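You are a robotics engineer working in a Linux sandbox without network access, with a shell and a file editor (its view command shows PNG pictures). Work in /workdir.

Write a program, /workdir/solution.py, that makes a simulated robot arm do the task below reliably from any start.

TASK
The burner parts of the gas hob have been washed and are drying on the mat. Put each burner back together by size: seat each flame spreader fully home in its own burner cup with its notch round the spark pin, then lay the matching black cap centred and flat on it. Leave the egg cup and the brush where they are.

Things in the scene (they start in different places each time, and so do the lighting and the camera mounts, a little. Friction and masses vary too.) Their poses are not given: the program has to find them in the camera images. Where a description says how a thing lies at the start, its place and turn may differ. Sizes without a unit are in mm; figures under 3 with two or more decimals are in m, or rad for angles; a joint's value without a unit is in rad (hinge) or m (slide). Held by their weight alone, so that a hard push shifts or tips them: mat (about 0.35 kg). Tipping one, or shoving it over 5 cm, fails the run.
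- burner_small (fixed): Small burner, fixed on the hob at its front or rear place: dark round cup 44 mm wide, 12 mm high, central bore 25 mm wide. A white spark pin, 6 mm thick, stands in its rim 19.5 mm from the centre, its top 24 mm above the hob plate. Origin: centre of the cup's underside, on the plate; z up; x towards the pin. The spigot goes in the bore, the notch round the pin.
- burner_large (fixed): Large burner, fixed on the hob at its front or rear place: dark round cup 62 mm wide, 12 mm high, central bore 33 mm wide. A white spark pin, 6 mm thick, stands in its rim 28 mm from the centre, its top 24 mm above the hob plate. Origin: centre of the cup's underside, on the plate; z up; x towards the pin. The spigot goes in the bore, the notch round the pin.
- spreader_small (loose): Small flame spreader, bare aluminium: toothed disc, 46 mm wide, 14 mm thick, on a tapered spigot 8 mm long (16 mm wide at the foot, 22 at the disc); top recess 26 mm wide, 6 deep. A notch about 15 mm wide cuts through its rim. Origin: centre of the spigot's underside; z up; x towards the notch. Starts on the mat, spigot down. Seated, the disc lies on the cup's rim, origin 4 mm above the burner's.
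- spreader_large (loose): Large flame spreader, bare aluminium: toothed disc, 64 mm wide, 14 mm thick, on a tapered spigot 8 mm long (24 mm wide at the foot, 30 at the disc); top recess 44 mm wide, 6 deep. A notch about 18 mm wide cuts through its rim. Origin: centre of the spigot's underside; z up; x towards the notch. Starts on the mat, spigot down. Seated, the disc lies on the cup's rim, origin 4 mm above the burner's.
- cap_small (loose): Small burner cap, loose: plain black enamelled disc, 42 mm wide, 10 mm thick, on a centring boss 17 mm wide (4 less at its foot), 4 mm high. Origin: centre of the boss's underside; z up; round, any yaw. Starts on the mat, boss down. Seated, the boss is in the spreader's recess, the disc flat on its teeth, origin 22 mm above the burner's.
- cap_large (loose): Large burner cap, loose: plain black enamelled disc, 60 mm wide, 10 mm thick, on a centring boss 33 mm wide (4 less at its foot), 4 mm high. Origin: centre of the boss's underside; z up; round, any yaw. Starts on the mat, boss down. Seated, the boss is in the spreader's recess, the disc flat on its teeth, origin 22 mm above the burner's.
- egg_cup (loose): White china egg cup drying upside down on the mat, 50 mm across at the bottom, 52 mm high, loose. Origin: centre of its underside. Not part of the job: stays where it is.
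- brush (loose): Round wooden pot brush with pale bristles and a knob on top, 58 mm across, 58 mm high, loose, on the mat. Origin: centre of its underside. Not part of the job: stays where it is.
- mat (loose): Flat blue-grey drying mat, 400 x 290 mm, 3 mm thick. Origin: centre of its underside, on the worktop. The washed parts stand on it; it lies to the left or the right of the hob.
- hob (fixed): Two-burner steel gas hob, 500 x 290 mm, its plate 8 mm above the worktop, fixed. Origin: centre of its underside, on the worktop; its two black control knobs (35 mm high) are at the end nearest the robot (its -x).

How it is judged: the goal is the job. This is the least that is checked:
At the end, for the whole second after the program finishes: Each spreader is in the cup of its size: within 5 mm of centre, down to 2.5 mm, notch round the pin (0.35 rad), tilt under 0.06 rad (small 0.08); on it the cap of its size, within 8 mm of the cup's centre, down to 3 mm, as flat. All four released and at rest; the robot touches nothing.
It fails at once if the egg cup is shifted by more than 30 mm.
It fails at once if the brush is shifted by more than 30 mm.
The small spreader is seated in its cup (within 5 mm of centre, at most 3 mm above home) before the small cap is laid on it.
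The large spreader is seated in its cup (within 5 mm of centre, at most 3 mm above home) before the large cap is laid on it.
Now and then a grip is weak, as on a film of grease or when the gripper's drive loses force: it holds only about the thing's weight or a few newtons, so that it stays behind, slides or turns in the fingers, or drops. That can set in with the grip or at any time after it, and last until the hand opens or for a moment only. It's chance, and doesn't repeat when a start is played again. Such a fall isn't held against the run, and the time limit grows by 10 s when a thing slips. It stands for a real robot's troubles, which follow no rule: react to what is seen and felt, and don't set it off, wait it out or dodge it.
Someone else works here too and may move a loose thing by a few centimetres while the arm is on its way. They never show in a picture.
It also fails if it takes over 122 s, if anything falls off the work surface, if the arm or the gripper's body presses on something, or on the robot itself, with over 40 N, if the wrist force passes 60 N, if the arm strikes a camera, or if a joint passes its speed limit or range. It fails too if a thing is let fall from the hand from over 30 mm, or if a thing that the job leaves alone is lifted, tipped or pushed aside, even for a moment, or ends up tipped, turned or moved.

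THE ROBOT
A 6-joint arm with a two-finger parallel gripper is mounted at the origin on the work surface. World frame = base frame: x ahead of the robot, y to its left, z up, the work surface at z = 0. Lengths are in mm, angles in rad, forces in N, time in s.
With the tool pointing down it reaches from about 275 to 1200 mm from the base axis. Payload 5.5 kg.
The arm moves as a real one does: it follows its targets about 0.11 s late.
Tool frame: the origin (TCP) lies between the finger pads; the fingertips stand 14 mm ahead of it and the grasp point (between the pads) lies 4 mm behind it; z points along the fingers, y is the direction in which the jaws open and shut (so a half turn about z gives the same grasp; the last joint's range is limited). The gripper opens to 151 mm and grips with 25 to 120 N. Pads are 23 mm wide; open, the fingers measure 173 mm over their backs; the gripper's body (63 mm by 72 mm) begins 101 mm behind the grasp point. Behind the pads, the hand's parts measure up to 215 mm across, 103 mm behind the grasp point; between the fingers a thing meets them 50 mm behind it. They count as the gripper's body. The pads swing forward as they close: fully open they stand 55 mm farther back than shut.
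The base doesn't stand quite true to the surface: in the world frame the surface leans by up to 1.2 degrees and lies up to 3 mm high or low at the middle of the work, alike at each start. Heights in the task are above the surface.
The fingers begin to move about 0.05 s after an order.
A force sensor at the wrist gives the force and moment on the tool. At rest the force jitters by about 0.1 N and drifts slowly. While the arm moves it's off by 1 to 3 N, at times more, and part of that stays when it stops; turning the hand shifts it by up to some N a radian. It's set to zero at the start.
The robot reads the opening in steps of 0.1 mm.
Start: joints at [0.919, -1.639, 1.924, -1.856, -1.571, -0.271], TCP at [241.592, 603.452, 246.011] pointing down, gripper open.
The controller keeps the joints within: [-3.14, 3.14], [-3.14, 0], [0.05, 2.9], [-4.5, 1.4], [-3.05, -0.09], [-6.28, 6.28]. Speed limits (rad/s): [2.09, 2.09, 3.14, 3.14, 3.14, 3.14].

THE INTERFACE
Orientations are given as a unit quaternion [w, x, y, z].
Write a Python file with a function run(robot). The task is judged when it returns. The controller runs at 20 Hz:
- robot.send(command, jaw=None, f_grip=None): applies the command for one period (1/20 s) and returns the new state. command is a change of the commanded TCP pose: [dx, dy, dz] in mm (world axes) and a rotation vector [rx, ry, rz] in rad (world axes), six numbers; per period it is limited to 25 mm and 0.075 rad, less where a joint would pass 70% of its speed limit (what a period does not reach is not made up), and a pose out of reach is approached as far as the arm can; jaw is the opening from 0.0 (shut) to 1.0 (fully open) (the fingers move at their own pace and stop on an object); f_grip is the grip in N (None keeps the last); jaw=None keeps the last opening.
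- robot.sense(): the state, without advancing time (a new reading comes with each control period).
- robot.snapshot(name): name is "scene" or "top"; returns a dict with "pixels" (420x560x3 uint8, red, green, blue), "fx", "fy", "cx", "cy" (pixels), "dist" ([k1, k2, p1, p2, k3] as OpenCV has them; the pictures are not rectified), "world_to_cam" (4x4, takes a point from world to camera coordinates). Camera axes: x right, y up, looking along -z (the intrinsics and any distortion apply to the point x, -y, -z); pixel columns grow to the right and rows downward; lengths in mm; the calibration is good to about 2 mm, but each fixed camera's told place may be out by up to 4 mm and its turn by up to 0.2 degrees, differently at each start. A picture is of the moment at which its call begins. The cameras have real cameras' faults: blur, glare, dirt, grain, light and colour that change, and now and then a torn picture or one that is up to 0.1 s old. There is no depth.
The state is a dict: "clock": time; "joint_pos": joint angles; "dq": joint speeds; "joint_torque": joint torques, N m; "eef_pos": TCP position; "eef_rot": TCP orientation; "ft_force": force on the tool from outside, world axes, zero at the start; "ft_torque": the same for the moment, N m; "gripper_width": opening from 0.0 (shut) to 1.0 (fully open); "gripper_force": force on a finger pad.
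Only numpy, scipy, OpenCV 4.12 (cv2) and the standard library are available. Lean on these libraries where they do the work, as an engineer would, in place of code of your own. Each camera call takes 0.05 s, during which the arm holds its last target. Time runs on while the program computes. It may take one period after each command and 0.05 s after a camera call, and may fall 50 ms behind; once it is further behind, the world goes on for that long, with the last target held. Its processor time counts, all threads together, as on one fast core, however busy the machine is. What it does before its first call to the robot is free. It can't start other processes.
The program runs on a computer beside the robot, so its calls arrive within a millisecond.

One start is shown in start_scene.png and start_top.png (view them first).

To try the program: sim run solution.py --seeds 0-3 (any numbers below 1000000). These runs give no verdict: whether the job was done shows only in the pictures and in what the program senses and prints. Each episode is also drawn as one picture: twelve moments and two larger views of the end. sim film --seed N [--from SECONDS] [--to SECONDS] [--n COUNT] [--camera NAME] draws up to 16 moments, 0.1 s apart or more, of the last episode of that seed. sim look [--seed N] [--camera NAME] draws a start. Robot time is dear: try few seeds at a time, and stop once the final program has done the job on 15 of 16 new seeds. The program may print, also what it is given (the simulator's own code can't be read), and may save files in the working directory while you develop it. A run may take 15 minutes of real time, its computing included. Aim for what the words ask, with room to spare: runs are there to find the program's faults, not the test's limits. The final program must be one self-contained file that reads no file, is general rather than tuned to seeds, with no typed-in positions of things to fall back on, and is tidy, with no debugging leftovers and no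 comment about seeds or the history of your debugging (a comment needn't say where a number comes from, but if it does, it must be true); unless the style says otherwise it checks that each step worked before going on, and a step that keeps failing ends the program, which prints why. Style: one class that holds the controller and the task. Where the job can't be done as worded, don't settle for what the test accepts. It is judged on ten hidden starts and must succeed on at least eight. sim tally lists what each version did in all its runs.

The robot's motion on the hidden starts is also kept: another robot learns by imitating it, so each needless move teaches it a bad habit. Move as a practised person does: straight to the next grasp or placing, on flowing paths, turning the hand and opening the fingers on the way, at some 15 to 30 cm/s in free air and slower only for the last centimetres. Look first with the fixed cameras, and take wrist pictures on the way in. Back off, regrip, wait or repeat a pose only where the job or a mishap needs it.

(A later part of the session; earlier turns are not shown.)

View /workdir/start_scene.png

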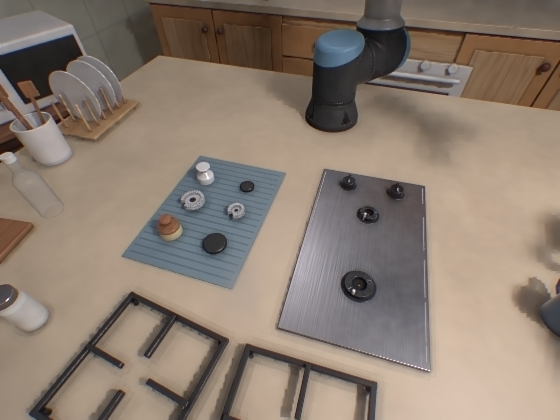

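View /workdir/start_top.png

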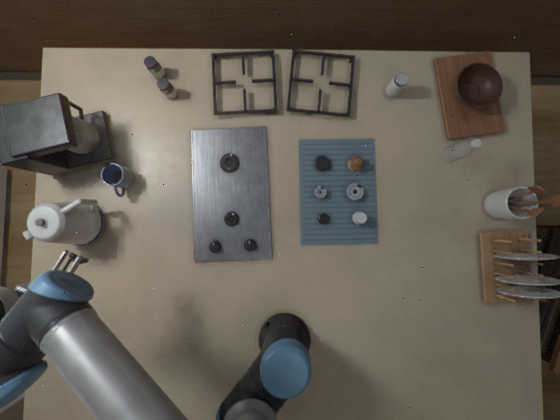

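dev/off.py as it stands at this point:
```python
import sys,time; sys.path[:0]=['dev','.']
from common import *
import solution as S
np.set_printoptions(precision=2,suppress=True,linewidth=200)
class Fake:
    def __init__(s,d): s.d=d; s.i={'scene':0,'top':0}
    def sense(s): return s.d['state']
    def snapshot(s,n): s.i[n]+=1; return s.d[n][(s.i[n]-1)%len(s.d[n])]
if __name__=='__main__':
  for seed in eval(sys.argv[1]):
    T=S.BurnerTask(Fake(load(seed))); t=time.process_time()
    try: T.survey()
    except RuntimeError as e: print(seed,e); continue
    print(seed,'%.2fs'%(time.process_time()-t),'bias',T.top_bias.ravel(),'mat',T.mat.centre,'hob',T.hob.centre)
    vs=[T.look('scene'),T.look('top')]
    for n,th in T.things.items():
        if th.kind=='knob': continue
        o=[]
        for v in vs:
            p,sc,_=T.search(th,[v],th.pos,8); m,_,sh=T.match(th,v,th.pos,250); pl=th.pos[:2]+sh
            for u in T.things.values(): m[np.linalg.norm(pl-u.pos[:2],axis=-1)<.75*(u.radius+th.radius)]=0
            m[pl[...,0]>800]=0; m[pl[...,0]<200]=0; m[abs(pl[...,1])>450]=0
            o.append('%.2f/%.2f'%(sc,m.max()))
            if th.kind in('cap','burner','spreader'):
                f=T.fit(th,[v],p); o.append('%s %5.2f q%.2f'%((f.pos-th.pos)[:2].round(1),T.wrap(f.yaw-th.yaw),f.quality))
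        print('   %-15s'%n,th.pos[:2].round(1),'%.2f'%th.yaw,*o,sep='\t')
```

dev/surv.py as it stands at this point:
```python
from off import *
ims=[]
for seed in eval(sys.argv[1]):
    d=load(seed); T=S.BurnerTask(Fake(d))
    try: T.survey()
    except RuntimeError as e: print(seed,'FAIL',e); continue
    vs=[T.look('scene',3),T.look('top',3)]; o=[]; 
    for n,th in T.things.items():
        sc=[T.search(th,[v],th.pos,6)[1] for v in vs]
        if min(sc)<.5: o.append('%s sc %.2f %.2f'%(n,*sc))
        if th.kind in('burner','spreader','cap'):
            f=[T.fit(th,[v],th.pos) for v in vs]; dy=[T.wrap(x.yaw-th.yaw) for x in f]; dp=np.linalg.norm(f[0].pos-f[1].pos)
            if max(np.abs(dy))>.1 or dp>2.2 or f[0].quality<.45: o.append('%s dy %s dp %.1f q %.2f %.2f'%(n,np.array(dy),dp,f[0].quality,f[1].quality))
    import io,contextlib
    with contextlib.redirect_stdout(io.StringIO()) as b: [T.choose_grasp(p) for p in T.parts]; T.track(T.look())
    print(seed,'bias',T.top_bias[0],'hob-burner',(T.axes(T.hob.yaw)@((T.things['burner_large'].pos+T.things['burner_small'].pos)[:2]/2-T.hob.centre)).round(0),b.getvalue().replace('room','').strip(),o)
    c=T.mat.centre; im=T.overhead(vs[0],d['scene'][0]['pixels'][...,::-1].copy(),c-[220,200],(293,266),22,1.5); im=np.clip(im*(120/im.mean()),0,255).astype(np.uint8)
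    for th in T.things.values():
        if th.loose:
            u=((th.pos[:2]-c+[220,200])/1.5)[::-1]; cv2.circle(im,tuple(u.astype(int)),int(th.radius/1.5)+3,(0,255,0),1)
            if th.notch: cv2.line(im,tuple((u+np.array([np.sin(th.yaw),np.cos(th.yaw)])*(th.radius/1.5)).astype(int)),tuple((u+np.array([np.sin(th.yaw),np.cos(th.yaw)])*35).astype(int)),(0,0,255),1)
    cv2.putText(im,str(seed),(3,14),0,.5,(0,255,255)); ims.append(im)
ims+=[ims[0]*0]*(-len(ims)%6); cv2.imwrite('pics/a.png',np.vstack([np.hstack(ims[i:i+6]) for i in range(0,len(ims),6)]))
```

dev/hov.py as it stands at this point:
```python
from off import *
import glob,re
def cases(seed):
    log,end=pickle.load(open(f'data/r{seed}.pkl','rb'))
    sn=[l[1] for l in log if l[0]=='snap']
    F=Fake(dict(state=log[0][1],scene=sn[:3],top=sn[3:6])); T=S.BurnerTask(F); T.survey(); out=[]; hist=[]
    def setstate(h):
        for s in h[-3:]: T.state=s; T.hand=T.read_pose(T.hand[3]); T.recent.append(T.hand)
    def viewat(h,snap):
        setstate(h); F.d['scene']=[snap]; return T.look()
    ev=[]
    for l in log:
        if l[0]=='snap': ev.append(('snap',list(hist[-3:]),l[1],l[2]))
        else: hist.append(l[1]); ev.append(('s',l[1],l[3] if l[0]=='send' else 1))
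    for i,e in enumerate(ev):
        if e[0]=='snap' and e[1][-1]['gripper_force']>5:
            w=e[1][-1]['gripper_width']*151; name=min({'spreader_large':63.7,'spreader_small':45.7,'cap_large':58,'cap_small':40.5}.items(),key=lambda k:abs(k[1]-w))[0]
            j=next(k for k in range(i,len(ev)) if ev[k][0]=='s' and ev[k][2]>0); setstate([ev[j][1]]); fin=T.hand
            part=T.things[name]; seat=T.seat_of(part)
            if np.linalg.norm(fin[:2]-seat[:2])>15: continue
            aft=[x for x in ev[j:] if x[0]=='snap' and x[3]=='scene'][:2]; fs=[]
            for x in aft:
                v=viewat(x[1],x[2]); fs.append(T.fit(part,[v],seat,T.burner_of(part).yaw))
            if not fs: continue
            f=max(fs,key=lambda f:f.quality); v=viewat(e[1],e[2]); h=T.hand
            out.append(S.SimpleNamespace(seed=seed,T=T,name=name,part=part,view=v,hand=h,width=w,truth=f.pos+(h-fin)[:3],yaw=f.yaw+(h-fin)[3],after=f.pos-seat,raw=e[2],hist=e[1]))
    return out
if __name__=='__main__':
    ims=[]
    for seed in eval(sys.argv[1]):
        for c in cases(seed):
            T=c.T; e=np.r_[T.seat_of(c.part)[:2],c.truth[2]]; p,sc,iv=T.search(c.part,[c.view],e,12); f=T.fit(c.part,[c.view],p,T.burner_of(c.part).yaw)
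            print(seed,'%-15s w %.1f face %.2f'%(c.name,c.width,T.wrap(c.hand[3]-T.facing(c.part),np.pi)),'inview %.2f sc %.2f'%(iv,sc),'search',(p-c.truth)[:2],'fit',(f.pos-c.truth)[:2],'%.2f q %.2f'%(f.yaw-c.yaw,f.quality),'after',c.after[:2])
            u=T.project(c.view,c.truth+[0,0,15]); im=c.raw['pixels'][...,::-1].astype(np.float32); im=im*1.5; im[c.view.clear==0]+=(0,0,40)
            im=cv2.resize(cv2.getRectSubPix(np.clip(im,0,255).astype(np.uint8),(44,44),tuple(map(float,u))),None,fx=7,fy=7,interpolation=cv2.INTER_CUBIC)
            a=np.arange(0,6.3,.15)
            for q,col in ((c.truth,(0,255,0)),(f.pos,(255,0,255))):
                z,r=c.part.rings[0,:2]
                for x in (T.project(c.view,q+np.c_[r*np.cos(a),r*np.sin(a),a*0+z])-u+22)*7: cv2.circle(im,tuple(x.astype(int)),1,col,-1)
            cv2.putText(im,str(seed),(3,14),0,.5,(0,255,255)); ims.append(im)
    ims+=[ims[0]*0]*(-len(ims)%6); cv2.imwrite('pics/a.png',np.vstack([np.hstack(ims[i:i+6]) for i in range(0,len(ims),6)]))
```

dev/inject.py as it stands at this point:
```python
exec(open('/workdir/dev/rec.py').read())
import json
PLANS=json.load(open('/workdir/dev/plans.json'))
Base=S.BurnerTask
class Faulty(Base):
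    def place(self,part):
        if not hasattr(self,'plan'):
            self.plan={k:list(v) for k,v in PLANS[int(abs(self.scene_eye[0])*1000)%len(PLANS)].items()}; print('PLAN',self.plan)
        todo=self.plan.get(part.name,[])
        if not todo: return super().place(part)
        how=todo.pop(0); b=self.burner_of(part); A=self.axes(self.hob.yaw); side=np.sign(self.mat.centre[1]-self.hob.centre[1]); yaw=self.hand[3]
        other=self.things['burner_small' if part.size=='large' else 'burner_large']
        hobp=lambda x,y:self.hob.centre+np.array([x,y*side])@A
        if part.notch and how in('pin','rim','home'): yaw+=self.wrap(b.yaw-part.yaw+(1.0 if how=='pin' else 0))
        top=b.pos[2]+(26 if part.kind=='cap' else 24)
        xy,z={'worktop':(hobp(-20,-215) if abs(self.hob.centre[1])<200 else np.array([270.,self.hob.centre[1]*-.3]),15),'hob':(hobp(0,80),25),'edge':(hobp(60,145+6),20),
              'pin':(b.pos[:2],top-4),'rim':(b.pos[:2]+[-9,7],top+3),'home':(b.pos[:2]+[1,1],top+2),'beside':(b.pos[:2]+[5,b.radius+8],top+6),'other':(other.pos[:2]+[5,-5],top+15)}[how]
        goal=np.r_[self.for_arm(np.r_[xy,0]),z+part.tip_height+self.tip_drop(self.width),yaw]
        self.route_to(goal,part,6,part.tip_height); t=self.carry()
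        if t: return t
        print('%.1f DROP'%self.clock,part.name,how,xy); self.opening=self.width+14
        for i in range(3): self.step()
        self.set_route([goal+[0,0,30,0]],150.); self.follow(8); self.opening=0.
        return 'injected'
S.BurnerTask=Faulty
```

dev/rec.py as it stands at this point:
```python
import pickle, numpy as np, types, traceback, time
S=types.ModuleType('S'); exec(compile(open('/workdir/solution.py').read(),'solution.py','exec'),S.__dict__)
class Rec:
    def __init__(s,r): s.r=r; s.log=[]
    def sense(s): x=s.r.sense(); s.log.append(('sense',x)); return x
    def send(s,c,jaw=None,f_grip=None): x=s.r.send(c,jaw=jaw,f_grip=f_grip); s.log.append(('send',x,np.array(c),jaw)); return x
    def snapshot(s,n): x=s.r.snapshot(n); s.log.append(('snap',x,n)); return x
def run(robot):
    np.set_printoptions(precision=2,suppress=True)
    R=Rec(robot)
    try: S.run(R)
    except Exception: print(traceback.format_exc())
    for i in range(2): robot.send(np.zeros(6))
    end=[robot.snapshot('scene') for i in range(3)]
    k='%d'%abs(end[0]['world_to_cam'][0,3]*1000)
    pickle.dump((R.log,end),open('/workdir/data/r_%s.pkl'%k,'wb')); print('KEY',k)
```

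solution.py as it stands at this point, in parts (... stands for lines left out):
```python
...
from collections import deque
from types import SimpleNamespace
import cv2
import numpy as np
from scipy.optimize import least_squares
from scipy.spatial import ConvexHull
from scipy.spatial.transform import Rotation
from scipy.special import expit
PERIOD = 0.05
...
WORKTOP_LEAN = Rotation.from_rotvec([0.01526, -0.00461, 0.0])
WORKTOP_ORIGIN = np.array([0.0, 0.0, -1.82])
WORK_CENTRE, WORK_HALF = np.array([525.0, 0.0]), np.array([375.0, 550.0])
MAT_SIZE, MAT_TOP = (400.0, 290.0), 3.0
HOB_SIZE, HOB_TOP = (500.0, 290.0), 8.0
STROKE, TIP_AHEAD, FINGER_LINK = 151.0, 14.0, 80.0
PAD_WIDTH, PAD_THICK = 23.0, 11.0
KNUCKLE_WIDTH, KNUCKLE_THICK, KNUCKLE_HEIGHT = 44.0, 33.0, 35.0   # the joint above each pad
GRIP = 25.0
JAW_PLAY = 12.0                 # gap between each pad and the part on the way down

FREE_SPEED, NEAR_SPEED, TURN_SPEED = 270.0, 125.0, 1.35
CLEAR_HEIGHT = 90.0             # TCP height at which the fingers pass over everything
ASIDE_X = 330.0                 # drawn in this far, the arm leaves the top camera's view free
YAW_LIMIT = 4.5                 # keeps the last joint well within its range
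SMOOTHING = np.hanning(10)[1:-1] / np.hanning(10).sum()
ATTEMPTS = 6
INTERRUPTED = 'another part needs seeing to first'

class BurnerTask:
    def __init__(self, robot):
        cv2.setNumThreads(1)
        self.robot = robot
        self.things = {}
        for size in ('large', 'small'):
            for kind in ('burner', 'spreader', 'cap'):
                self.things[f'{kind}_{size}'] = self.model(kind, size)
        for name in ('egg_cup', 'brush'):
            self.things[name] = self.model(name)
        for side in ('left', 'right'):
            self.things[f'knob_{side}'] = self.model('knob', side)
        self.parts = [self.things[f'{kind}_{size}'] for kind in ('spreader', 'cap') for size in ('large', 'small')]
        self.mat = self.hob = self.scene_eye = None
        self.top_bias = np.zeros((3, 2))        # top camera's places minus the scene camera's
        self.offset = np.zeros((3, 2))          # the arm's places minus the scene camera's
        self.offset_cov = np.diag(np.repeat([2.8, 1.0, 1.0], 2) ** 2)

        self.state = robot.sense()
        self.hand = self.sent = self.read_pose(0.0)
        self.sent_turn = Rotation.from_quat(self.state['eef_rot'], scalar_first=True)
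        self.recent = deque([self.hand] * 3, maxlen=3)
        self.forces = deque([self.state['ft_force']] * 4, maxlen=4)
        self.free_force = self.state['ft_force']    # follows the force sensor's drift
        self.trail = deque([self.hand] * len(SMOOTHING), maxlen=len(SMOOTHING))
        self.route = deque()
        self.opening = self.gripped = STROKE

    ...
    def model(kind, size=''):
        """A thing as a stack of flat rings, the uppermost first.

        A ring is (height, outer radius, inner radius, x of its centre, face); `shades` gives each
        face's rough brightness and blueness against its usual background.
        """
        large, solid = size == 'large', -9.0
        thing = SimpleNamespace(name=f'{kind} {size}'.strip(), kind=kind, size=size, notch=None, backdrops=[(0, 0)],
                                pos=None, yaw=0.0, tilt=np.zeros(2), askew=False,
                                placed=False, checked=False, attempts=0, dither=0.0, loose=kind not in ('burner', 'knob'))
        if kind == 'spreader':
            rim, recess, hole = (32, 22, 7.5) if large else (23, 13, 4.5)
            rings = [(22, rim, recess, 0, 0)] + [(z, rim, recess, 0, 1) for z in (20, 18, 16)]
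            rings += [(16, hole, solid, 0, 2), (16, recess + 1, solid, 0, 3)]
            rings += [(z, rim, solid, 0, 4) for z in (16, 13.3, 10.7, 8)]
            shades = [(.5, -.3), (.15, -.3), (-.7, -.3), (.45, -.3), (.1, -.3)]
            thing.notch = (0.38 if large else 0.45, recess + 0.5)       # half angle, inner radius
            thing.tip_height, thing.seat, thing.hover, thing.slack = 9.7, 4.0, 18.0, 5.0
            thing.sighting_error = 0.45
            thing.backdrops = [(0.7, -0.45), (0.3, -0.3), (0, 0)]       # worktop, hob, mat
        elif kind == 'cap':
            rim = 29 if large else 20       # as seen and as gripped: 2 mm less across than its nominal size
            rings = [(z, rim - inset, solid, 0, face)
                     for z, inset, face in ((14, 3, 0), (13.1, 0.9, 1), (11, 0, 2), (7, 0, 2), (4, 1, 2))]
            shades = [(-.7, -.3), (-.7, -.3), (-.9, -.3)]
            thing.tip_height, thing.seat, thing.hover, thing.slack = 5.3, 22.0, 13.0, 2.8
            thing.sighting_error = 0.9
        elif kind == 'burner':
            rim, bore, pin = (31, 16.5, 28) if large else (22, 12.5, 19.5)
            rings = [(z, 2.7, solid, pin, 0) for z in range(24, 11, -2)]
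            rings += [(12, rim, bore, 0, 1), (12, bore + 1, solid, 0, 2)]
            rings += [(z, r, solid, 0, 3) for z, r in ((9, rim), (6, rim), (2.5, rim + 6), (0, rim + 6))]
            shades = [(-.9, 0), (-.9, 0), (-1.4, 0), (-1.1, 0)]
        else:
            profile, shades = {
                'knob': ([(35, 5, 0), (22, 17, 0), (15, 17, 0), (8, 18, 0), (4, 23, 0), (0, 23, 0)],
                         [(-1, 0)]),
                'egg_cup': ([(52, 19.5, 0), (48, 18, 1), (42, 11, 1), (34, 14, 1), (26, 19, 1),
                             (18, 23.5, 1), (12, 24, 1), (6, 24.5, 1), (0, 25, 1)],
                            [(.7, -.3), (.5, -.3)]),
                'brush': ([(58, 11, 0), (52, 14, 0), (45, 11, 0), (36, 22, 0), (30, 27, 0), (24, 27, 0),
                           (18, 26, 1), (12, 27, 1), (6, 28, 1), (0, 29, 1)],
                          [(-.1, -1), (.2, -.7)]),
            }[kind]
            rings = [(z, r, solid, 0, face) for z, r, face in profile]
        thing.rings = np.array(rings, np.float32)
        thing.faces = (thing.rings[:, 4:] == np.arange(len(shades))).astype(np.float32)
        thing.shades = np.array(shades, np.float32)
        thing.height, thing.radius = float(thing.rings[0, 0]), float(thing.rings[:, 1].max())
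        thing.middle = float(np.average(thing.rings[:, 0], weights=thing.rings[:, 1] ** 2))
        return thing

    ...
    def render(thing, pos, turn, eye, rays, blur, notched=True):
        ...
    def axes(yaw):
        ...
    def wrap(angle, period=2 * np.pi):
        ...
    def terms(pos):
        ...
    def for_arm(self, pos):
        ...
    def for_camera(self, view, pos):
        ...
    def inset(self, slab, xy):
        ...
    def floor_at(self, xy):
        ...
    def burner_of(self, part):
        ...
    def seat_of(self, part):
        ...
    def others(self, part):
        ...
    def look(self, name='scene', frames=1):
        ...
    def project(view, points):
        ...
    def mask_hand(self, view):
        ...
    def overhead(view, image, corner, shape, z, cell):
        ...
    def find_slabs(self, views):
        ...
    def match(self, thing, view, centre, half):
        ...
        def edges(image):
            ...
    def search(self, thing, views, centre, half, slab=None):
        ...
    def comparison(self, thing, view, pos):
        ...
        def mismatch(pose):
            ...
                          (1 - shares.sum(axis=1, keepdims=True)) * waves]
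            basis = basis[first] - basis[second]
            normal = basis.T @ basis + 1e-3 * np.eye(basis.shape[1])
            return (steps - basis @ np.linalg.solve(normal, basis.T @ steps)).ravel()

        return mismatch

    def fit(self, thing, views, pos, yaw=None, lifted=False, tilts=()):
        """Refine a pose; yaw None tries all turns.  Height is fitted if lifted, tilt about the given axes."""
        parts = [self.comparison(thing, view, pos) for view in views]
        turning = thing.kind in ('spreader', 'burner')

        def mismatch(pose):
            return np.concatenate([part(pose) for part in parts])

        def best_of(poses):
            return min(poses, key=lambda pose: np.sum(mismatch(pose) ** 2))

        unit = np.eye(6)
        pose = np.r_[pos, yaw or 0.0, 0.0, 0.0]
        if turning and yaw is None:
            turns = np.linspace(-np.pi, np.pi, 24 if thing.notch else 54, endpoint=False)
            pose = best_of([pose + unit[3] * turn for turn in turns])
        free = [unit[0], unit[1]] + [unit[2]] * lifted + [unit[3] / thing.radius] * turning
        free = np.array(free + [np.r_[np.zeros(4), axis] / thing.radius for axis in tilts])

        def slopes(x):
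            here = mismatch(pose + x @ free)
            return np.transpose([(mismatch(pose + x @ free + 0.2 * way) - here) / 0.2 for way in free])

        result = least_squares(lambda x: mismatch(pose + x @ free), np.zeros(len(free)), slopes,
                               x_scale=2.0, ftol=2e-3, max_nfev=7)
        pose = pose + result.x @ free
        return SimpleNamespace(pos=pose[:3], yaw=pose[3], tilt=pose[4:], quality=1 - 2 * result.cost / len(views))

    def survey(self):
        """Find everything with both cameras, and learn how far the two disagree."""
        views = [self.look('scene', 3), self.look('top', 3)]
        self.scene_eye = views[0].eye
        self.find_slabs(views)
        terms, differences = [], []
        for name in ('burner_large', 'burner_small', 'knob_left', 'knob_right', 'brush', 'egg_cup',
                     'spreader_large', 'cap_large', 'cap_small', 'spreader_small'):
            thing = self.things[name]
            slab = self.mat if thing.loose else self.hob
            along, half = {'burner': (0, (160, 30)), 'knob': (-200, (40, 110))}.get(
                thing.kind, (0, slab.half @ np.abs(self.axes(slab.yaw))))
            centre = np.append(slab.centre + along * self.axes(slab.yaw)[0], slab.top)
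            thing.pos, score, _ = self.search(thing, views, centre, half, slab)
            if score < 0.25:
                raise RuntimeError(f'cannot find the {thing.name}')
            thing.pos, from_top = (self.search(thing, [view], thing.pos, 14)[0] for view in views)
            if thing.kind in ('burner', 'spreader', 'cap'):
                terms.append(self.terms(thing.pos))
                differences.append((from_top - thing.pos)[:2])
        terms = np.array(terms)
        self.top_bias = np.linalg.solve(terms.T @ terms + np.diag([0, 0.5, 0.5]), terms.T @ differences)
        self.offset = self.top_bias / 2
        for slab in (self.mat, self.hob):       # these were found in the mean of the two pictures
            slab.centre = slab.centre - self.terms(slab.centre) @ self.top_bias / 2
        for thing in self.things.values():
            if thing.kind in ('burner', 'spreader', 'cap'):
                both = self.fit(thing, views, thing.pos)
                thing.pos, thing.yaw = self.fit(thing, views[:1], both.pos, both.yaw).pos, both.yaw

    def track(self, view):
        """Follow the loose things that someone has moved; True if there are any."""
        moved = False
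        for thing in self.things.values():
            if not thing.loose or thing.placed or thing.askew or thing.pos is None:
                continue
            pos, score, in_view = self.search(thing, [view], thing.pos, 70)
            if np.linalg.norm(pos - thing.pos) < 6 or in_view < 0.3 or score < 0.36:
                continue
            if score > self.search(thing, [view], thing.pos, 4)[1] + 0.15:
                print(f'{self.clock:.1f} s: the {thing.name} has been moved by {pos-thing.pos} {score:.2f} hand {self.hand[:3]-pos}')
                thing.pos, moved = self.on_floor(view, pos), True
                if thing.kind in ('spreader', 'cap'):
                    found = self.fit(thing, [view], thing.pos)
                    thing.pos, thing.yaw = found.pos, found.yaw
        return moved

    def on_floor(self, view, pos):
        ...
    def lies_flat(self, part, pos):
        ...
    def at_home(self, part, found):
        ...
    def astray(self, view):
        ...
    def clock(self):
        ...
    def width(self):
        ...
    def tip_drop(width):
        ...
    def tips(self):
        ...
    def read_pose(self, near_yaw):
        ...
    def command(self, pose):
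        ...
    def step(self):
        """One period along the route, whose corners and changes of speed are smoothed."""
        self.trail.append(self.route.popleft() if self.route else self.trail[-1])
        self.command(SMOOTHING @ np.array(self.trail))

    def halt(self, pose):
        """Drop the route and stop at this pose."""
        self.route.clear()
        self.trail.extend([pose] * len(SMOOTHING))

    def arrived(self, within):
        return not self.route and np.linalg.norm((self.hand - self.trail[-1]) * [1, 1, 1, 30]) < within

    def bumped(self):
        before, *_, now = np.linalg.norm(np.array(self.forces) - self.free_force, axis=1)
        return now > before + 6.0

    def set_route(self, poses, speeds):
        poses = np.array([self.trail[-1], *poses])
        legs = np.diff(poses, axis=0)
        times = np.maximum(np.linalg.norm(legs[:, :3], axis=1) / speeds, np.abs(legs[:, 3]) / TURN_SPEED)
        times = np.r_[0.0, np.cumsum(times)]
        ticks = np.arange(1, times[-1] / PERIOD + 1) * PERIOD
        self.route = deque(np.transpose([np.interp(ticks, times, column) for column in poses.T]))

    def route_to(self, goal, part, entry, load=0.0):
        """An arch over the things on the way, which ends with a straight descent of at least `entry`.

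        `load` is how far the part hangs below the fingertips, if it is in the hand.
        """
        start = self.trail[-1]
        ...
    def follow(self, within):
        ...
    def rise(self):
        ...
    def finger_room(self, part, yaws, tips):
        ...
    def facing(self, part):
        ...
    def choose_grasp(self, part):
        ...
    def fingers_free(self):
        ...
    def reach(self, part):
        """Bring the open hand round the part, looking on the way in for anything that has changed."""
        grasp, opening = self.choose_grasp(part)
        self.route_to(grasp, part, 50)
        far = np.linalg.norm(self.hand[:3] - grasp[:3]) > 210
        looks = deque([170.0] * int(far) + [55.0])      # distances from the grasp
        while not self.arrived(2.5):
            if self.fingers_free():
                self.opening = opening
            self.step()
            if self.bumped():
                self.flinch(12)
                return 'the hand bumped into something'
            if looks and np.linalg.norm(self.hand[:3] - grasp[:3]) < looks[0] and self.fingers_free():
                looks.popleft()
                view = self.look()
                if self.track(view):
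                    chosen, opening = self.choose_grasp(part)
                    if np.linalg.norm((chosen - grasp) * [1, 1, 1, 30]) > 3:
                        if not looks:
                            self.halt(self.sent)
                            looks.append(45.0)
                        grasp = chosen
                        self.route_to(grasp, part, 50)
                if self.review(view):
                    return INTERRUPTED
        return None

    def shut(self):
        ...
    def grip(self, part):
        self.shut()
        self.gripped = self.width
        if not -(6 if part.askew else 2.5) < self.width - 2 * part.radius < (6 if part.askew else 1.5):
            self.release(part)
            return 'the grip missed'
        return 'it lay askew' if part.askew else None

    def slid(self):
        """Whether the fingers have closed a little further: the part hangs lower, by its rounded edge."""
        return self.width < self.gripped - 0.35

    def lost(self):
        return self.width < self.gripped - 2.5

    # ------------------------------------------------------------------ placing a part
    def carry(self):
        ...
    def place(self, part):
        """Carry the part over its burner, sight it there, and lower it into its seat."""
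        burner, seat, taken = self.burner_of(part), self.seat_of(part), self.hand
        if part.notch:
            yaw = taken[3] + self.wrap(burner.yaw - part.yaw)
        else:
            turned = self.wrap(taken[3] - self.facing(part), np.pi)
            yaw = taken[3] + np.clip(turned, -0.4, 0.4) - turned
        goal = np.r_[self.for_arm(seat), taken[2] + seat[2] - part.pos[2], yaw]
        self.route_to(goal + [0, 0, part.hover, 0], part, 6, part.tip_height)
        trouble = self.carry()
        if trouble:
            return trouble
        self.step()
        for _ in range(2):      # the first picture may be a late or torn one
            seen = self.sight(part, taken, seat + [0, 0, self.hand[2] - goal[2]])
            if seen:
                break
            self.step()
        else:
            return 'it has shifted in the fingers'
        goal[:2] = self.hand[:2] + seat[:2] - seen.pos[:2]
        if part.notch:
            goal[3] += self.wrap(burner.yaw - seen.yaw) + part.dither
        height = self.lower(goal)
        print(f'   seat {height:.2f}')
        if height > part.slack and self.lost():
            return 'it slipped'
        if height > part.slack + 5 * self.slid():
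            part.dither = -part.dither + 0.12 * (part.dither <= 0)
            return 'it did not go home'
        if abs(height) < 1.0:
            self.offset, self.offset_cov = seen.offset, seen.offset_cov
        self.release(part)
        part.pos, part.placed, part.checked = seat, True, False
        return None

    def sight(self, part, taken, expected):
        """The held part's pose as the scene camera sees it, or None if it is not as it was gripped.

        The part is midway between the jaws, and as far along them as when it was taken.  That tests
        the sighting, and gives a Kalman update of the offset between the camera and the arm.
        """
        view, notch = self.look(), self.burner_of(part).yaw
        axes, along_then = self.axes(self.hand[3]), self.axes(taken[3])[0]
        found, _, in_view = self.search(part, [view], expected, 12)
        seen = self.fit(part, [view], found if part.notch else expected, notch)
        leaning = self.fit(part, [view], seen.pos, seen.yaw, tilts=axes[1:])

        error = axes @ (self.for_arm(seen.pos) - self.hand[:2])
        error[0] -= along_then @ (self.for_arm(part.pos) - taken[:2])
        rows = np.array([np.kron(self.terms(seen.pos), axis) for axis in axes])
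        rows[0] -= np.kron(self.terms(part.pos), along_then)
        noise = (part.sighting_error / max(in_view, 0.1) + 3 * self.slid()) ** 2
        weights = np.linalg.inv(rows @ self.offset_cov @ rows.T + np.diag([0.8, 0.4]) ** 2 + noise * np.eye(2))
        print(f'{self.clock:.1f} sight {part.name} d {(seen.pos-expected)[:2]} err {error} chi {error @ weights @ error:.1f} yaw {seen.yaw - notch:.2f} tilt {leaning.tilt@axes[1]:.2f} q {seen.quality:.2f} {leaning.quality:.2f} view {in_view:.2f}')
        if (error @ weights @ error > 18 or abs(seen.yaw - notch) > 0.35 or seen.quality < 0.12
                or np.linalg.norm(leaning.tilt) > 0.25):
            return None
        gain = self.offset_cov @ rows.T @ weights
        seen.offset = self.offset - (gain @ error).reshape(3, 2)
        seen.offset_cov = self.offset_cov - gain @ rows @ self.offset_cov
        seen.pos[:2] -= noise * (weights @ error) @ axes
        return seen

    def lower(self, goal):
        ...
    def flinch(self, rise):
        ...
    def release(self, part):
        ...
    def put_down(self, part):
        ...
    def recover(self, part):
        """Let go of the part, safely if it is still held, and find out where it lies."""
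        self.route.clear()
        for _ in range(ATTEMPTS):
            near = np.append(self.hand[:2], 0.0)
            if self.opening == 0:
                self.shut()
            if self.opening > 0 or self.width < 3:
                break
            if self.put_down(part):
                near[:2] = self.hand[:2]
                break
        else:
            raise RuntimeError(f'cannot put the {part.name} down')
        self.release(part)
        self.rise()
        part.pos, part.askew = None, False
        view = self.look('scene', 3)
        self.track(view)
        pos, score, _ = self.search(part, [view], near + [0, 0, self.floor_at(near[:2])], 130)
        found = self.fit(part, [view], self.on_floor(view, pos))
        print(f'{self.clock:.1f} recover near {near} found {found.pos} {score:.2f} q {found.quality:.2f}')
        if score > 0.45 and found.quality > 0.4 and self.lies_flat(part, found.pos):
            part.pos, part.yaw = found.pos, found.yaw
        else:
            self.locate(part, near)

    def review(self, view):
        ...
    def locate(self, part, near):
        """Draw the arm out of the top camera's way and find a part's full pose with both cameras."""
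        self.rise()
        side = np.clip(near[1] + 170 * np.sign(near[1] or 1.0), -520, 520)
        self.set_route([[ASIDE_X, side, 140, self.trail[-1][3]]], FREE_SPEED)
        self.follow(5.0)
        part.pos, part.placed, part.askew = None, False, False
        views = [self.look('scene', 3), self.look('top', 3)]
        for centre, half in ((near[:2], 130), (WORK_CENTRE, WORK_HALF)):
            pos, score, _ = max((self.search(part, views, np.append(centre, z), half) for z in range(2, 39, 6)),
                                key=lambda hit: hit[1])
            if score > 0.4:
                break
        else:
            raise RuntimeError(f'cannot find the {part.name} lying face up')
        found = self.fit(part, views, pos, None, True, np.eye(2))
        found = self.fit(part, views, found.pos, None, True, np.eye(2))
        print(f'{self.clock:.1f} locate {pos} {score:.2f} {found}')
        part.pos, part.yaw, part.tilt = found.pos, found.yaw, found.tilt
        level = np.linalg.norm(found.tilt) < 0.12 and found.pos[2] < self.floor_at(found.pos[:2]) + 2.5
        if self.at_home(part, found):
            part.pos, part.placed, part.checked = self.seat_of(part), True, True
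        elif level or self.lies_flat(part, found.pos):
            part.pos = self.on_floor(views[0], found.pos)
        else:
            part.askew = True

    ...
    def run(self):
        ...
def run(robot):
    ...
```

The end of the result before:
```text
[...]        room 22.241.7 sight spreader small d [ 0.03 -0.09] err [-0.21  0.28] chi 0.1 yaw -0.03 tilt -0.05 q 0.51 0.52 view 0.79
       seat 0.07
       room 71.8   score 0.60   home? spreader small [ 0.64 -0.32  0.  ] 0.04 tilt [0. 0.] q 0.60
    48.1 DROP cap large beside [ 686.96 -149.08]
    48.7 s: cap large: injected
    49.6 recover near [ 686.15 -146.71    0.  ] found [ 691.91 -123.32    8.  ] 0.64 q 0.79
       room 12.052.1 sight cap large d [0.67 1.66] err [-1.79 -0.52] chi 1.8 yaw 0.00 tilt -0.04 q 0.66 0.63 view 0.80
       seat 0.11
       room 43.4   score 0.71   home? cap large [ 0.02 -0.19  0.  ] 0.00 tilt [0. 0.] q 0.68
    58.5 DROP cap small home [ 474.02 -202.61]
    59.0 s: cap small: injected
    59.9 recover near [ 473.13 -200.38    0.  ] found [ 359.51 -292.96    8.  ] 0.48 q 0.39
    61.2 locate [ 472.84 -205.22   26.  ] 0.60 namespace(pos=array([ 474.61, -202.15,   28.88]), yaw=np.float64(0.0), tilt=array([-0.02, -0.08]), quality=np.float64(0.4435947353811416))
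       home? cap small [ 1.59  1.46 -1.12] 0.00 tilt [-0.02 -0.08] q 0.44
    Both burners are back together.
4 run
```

```bash
cd /workdir; python3 - <<'E'
s=open('solution.py').read()
def rep(a,b):
    global s
    assert s.count(a)==1,(s.count(a),a)
    s=s.replace(a,b)
def between(a,b,new):
    global s
    i=s.index(a); j=s.index(b,i); s=s[:i]+new+s[j:]
between("    def fit(self","        free = [unit[0]",'''    def fit(self, thing, views, pos, yaw, any_turn=False, lifted=False, tilts=()):
        """Refine a place and turn; also the height if `lifted`, and the tilt about the given level axes."""
        comparisons = [self.comparison(thing, view, pos) for view in views]
        turning = thing.kind in ('spreader', 'burner')

        def mismatch(pose):
            return np.concatenate([compare(pose) for compare in comparisons])

        unit = np.eye(6)
        pose = np.r_[pos, yaw, 0.0, 0.0]
        if turning and any_turn:
            turns = self.wrap(np.linspace(0, 2 * np.pi, 28 if thing.notch else 54, endpoint=False))
            costs = [np.sum(mismatch(pose + unit[3] * turn) ** 2) for turn in turns]
            costs[0] -= 0.012       # in doubt, keep the turn expected
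            pose[3] += turns[np.argmin(costs)]
''')
rep("both = self.fit(thing, views, thing.pos)","both = self.fit(thing, views, thing.pos, 0.0, any_turn=True)")
rep("found = self.fit(thing, [view], thing.pos)\n","found = self.fit(thing, [view], thing.pos, thing.yaw, any_turn=True)\n")
rep("found = self.fit(part, [view], self.on_floor(view, pos))","found = self.fit(part, [view], self.on_floor(view, pos), part.yaw, any_turn=True)")
rep("""        found = self.fit(part, views, pos, None, True, np.eye(2))
        found = self.fit(part, views, found.pos, None, True, np.eye(2))
""","""        for _ in range(2):
            found = self.fit(part, views, pos, part.yaw, any_turn=True, lifted=True, tilts=np.eye(2))
            pos = found.pos
""")
rep("seen = self.fit(part, [view], found if part.notch else expected, notch)","seen = self.fit(part, [view], found if part.notch else expected, notch, any_turn=True)")
rep("""        if (error @ weights @ error > 18 or abs(seen.yaw - notch) > 0.35 or seen.quality < 0.12
                or np.linalg.norm(leaning.tilt) > 0.25):
""","""        if error @ weights @ error > 18 or seen.quality < 0.12 or np.linalg.norm(leaning.tilt) > 0.28:
""")
between("        self.route_to(goal + [0, 0, part.hover, 0], part, 6, part.tip_height)","        if abs(height) < 1.0:",'''        self.route_to(goal + [0, 0, part.hover, 0], part, 6, part.tip_height)
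        for _ in range(3):      # a picture may be a late one, or show that the part needs turning further
            trouble = self.carry()
            if trouble:
                return trouble
            self.step()
            seen = self.sight(part, seat + [0, 0, self.hand[2] - goal[2]])
            if seen:
                turn = self.wrap(burner.yaw - seen.yaw)
                goal[3] += turn
                part.yaw = seen.yaw - (self.hand[3] - self.taken[3])
                if abs(turn) < 0.25:
                    break
                self.set_route([goal + [0, 0, part.hover, 0]], NEAR_SPEED)
        else:
            return 'it has shifted in the fingers'
        goal[:2] = self.hand[:2] + seat[:2] - seen.pos[:2]
        goal[3] += part.dither
        slack = part.slack + 5 * self.slid(part)
        height = self.lower(goal)
        print(f'   seat {height:.2f}')
        if height > slack:
            if self.lost():
                return 'it slipped'
            if part.notch:      # it may have met the pin: next time, come down turned a little
                part.dither = -part.dither if part.dither > 0 else 0.12
            return 'it did not go home'
''')
rep("burner, seat, taken = self.burner_of(part), self.seat_of(part), self.hand","burner, seat, taken = self.burner_of(part), self.seat_of(part), self.taken")
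rep("def sight(self, part, taken, expected):","def sight(self, part, expected):")
rep("self.axes(self.hand[3]), self.axes(taken[3])[0]","self.axes(self.hand[3]), self.axes(self.taken[3])[0]")
rep("(self.for_arm(part.pos) - taken[:2])","(self.for_arm(part.pos) - self.taken[:2])")
rep("3 * self.slid())","3 * self.slid(part))")
rep("""        self.shut()
        self.gripped = self.width
""","""        self.shut()
        self.gripped, self.taken = self.width, self.hand
""")
rep("        self.hand = self.sent = self.read_pose(0.0)\n","        self.hand = self.sent = self.taken = self.read_pose(0.0)\n")
rep('''    def slid(self):
        """Whether the fingers have closed a little further: the part hangs lower, by its rounded edge."""
        return self.width < self.gripped - 0.35''','''    def slid(self, part):
        """Whether the fingers have closed a little further on a cap: it hangs lower, by its rounded edge."""
        return part.kind == 'cap' and self.width < self.gripped - 0.35''')
between("        self.route.clear()\n        for _ in range(ATTEMPTS):","        self.rise()\n        part.pos, part.askew = None",'''        self.route.clear()
        near = part.pos
        if self.opening == 0:
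            for _ in range(ATTEMPTS):
                near = self.hand
                self.shut()
                if self.width < 3:
                    break
                if self.put_down(part):
                    near = self.hand
                    break
            else:
                raise RuntimeError(f'cannot put the {part.name} down')
            part.yaw += near[3] - self.taken[3]
        self.release(part)
''')
rep("near + [0, 0, self.floor_at(near[:2])], 130)","np.append(near[:2], self.floor_at(near[:2])), 130)")
rep("if score > 0.45 and found.quality > 0.4 and","if score > part.least_score + 0.05 and found.quality > 0.4 and")
rep("            if score > 0.4:\n                break","            if score > part.least_score - 0.03:\n                break")
rep("size=size, notch=None, backdrops=[(0, 0)],","size=size, notch=None, backdrops=[(0, 0)], least_score=0.52,")
rep("            thing.sighting_error = 0.45\n","            thing.sighting_error, thing.least_score = 0.45, 0.4\n")
between("            pos, score, in_view = self.search(thing, [view], thing.pos, 70)","                print(f'{self.clock:.1f} s: the {thing.name} has been moved",'''            pos, score, in_view = self.search(thing, [view], thing.pos, 70)
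            if np.linalg.norm(pos - thing.pos) < 6 or in_view < 0.3:
                continue
            score_before = self.search(thing, [view], thing.pos, 4)[1]
            thing.missing = in_view > 0.6 and score < thing.least_score and score_before < 0.55 * thing.least_score
            if score > max(thing.least_score, score_before + 0.15):
''')
rep("placed=False, checked=False,","placed=False, checked=False, missing=False,")
rep("""                if self.review(view):
                    return INTERRUPTED
""","""                if part.missing:
                    self.halt(self.sent)
                    return 'it is not where it was'
                if self.review(view):
                    return INTERRUPTED
""")
rep("        part.pos, part.askew = None, False\n","        part.pos, part.askew, part.missing = None, False, False\n")
# joint speeds, and an arm that falls short
between("    def set_route(","        times = np.r_[0.0",'''    def set_route(self, poses, speeds):
        """Time a chain of poses so that neither the hand nor the first and last joints go too fast."""
        poses = np.array([self.trail[-1], *poses])
        legs = np.diff(poses, axis=0)
        reach = np.maximum(np.hypot(poses[:, 0], poses[:, 1]), 1.2 * WRIST_OFFSET)
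        swing = np.diff(np.arctan2(poses[:, 1], poses[:, 0]) - np.arcsin(WRIST_OFFSET / reach))
        times = np.max([np.linalg.norm(legs[:, :3], axis=1) / speeds, np.abs(legs[:, 3]) / TURN_SPEED,
                        np.abs(swing) / BASE_SPEED, np.abs(swing - legs[:, 3]) / WRIST_SPEED], axis=0)
''')
rep("CLEAR_HEIGHT = 90.0","BASE_SPEED, WRIST_SPEED = 1.2, 1.85     # below the joint speeds at which the controller cuts a command short\nWRIST_OFFSET = 174.0            # the hand is this far to the left of the arm's plane\nCLEAR_HEIGHT = 90.0")
rep("self.set_route([[ASIDE_X, side, 140, self.trail[-1][3]]], FREE_SPEED)","self.set_route(np.linspace(self.trail[-1], [ASIDE_X, side, 140, self.trail[-1][3]], 20), FREE_SPEED)")
rep("""        self.trail.append(self.route.popleft() if""","""        self.waited = 0 if self.route else self.waited + 1
        self.trail.append(self.route.popleft() if""")
rep("""        self.route.clear()
        self.trail.extend(""","""        self.route.clear()
        self.waited = 0
        self.trail.extend(""")
rep("        self.route = deque()\n","        self.route = deque()\n        self.waited = 0                             # periods since the route ended\n")
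rep("""        return not self.route and np.linalg.norm((self.hand - self.trail[-1]) * [1, 1, 1, 30]) < within
""","""        if self.route:
            return False
        if np.linalg.norm((self.hand - self.trail[-1]) * [1, 1, 1, 30]) < within:
            return True
        if self.waited > 40:
            raise RuntimeError('the arm does not get to its goal')
        if self.waited == 20:       # at rest short of the goal: a command was cut short, so send the rest again
            self.sent = self.hand
            self.sent_turn = Rotation.from_quat(self.state['eef_rot'], scalar_first=True)
        return False
""")
open('solution.py','w').write(s)
for f in ('dev/off.py','dev/surv.py'):
    t=open(f).read().replace("T.fit(th,[v],p)","T.fit(th,[v],p,1.,True)").replace("T.fit(th,[v],th.pos)","T.fit(th,[v],th.pos,1.,True)"); open(f,'w').write(t)
t=open('dev/hov.py').read().replace("f=T.fit(c.part,[c.view],p,T.burner_of(c.part).yaw)","f=T.fit(c.part,[c.view],p if c.part.notch else e,T.burner_of(c.part).yaw+DY,True)").replace("def cases","DY=float(sys.argv[2]) if len(sys.argv)>2 else 0\ndef cases").replace("(f.yaw-c.yaw,","(T.wrap(f.yaw-c.yaw),"); open('dev/hov.py','w').write(t)
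t=open('dev/rec.py').read().replace("s.log.append(('snap',x,n))","s.log.append(('snap',x,n)) if sum(l[0]=='snap' for l in s.log)<75 else None"); open('dev/rec.py','w').write(t)
E
ls -la data/r10[1-3].pkl; OMP_NUM_THREADS=1 python3 dev/hov.py "list(range(12))+[102]" 0.8 | grep spreader
```

View /workdir/pics/a.png

```text
-rw-r--r-- 1 agent agent 48769075 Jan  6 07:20 data/r102.pkl
-rw-r--r-- 1 agent agent 48693143 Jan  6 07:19 data/r103.pkl
0 spreader_large  w 63.3 face 0.16 inview 0.81 sc 0.62 search [-0.22  0.71] fit [-0.04 -0.57] 0.03 q 0.50 after [-0.16  0.65]
0 spreader_small  w 44.8 face 0.12 inview 0.77 sc 0.60 search [-0.92 -0.53] fit [-0.85 -1.26] 0.14 q 0.44 after [-0.2   0.92]
1 spreader_large  w 63.8 face -0.24 inview 0.83 sc 0.55 search [0.86 0.64] fit [-1.09  0.19] 0.00 q 0.66 after [ 0.77 -0.61]
1 spreader_small  w 45.0 face -0.29 inview 0.75 sc 0.58 search [0.78 0.74] fit [-0.25  0.18] 0.00 q 0.59 after [ 0.27 -0.15]
2 spreader_large  w 63.5 face 0.19 inview 0.82 sc 0.57 search [-1.79  0.11] fit [-0.62 -0.36] -0.01 q 0.57 after [0.05 0.36]
2 spreader_small  w 44.9 face -0.29 inview 0.70 sc 0.50 search [1.   0.55] fit [ 0.26 -0.76] 0.04 q 0.44 after [-0.71  0.77]
3 spreader_large  w 63.0 face -0.99 inview 0.44 sc 0.46 search [ 0.54 -0.14] fit [-0.29 -1.12] -0.03 q 0.55 after [-0.71 -1.1 ]
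3 spreader_small  w 44.8 face -0.14 inview 0.77 sc 0.55 search [-0.18  0.02] fit [-0.09 -0.04] 0.02 q 0.61 after [-0.11  0.13]
4 spreader_large  w 63.7 face 0.34 inview 0.77 sc 0.56 search [-1.42  0.07] fit [-0.15 -0.63] -0.00 q 0.49 after [-0.18  0.73]
4 spreader_small  w 44.8 face 0.08 inview 0.83 sc 0.47 search [0.72 0.33] fit [-0.05 -0.24] -0.01 q 0.45 after [-0.02  0.25]
5 spreader_large  w 63.8 face -0.27 inview 0.78 sc 0.57 search [0.87 0.56] fit [-0.3  -0.05] -0.00 q 0.60 after [ 0.17 -0.17]
5 spreader_small  w 44.8 face -0.15 inview 0.77 sc 0.47 search [0.92 0.43] fit [-0.12 -0.07] 0.00 q 0.58 after [ 0.08 -0.22]
6 spreader_large  w 63.8 face -0.28 inview 0.80 sc 0.62 search [-0.53  0.25] fit [-0.42 -0.33] 0.01 q 0.60 after [ 0.07 -0.05]
6 spreader_small  w 45.0 face 0.09 inview 0.78 sc 0.52 search [-0.36 -0.79] fit [-0.06 -0.69] 0.01 q 0.53 after [0.26 0.36]
7 spreader_large  w 63.4 face -0.22 inview 0.82 sc 0.53 search [-0.57 -0.17] fit [-0.18 -0.36] 0.04 q 0.58 after [-0.04  0.07]
7 spreader_small  w 45.0 face -0.20 inview 0.75 sc 0.49 search [-0.31 -0.73] fit [-0.54 -0.5 ] -0.02 q 0.59 after [-0.08  0.26]
8 spreader_large  w 63.7 face -0.08 inview 0.86 sc 0.59 search [0.09 0.77] fit [-0.13  0.13] -0.01 q 0.46 after [ 0.02 -0.05]
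8 spreader_small  w 45.0 face 0.06 inview 0.79 sc 0.52 search [0.14 0.42] fit [ 0.17 -0.42] 0.02 q 0.55 after [-0.36  0.5 ]
9 spreader_large  w 63.8 face 0.00 inview 0.80 sc 0.49 search [-1.14  0.46] fit [-0.38 -0.29] 0.04 q 0.48 after [0.3  0.37]
9 spreader_small  w 45.0 face -0.02 inview 0.81 sc 0.40 search [-0.67  1.98] fit [-0.59  0.13] 0.03 q 0.52 after [ 0.27 -0.13]
10 spreader_large  w 63.7 face 0.01 inview 0.86 sc 0.68 search [-0.03  0.92] fit [-0.58 -0.06] 0.01 q 0.68 after [-0.03  0.25]
10 spreader_small  w 44.8 face 0.20 inview 0.77 sc 0.58 search [0.07 0.29] fit [-0.19 -0.06] -0.02 q 0.50 after [0.01 0.3 ]
11 spreader_large  w 63.1 face -0.15 inview 0.84 sc 0.48 search [0.13 0.97] fit [-0.06 -0.23] 0.04 q 0.64 after [0.06 0.17]
11 spreader_small  w 45.0 face -0.51 inview 0.65 sc 0.48 search [0.33 0.92] fit [0.02 0.  ] -0.07 q 0.57 after [-0.96  0.37]
102 spreader_large  w 63.8 face 0.32 inview 0.79 sc 0.60 search [-0.88  0.92] fit [ 0.02 -0.52] 0.11 q 0.56 after [-0.12  0.55]
102 spreader_small  w 44.8 face 0.12 inview 0.81 sc 0.55 search [0.36 0.6 ] fit [ 0.35 -0.42] 0.04 q 0.54 after [-0.32  0.32]
```

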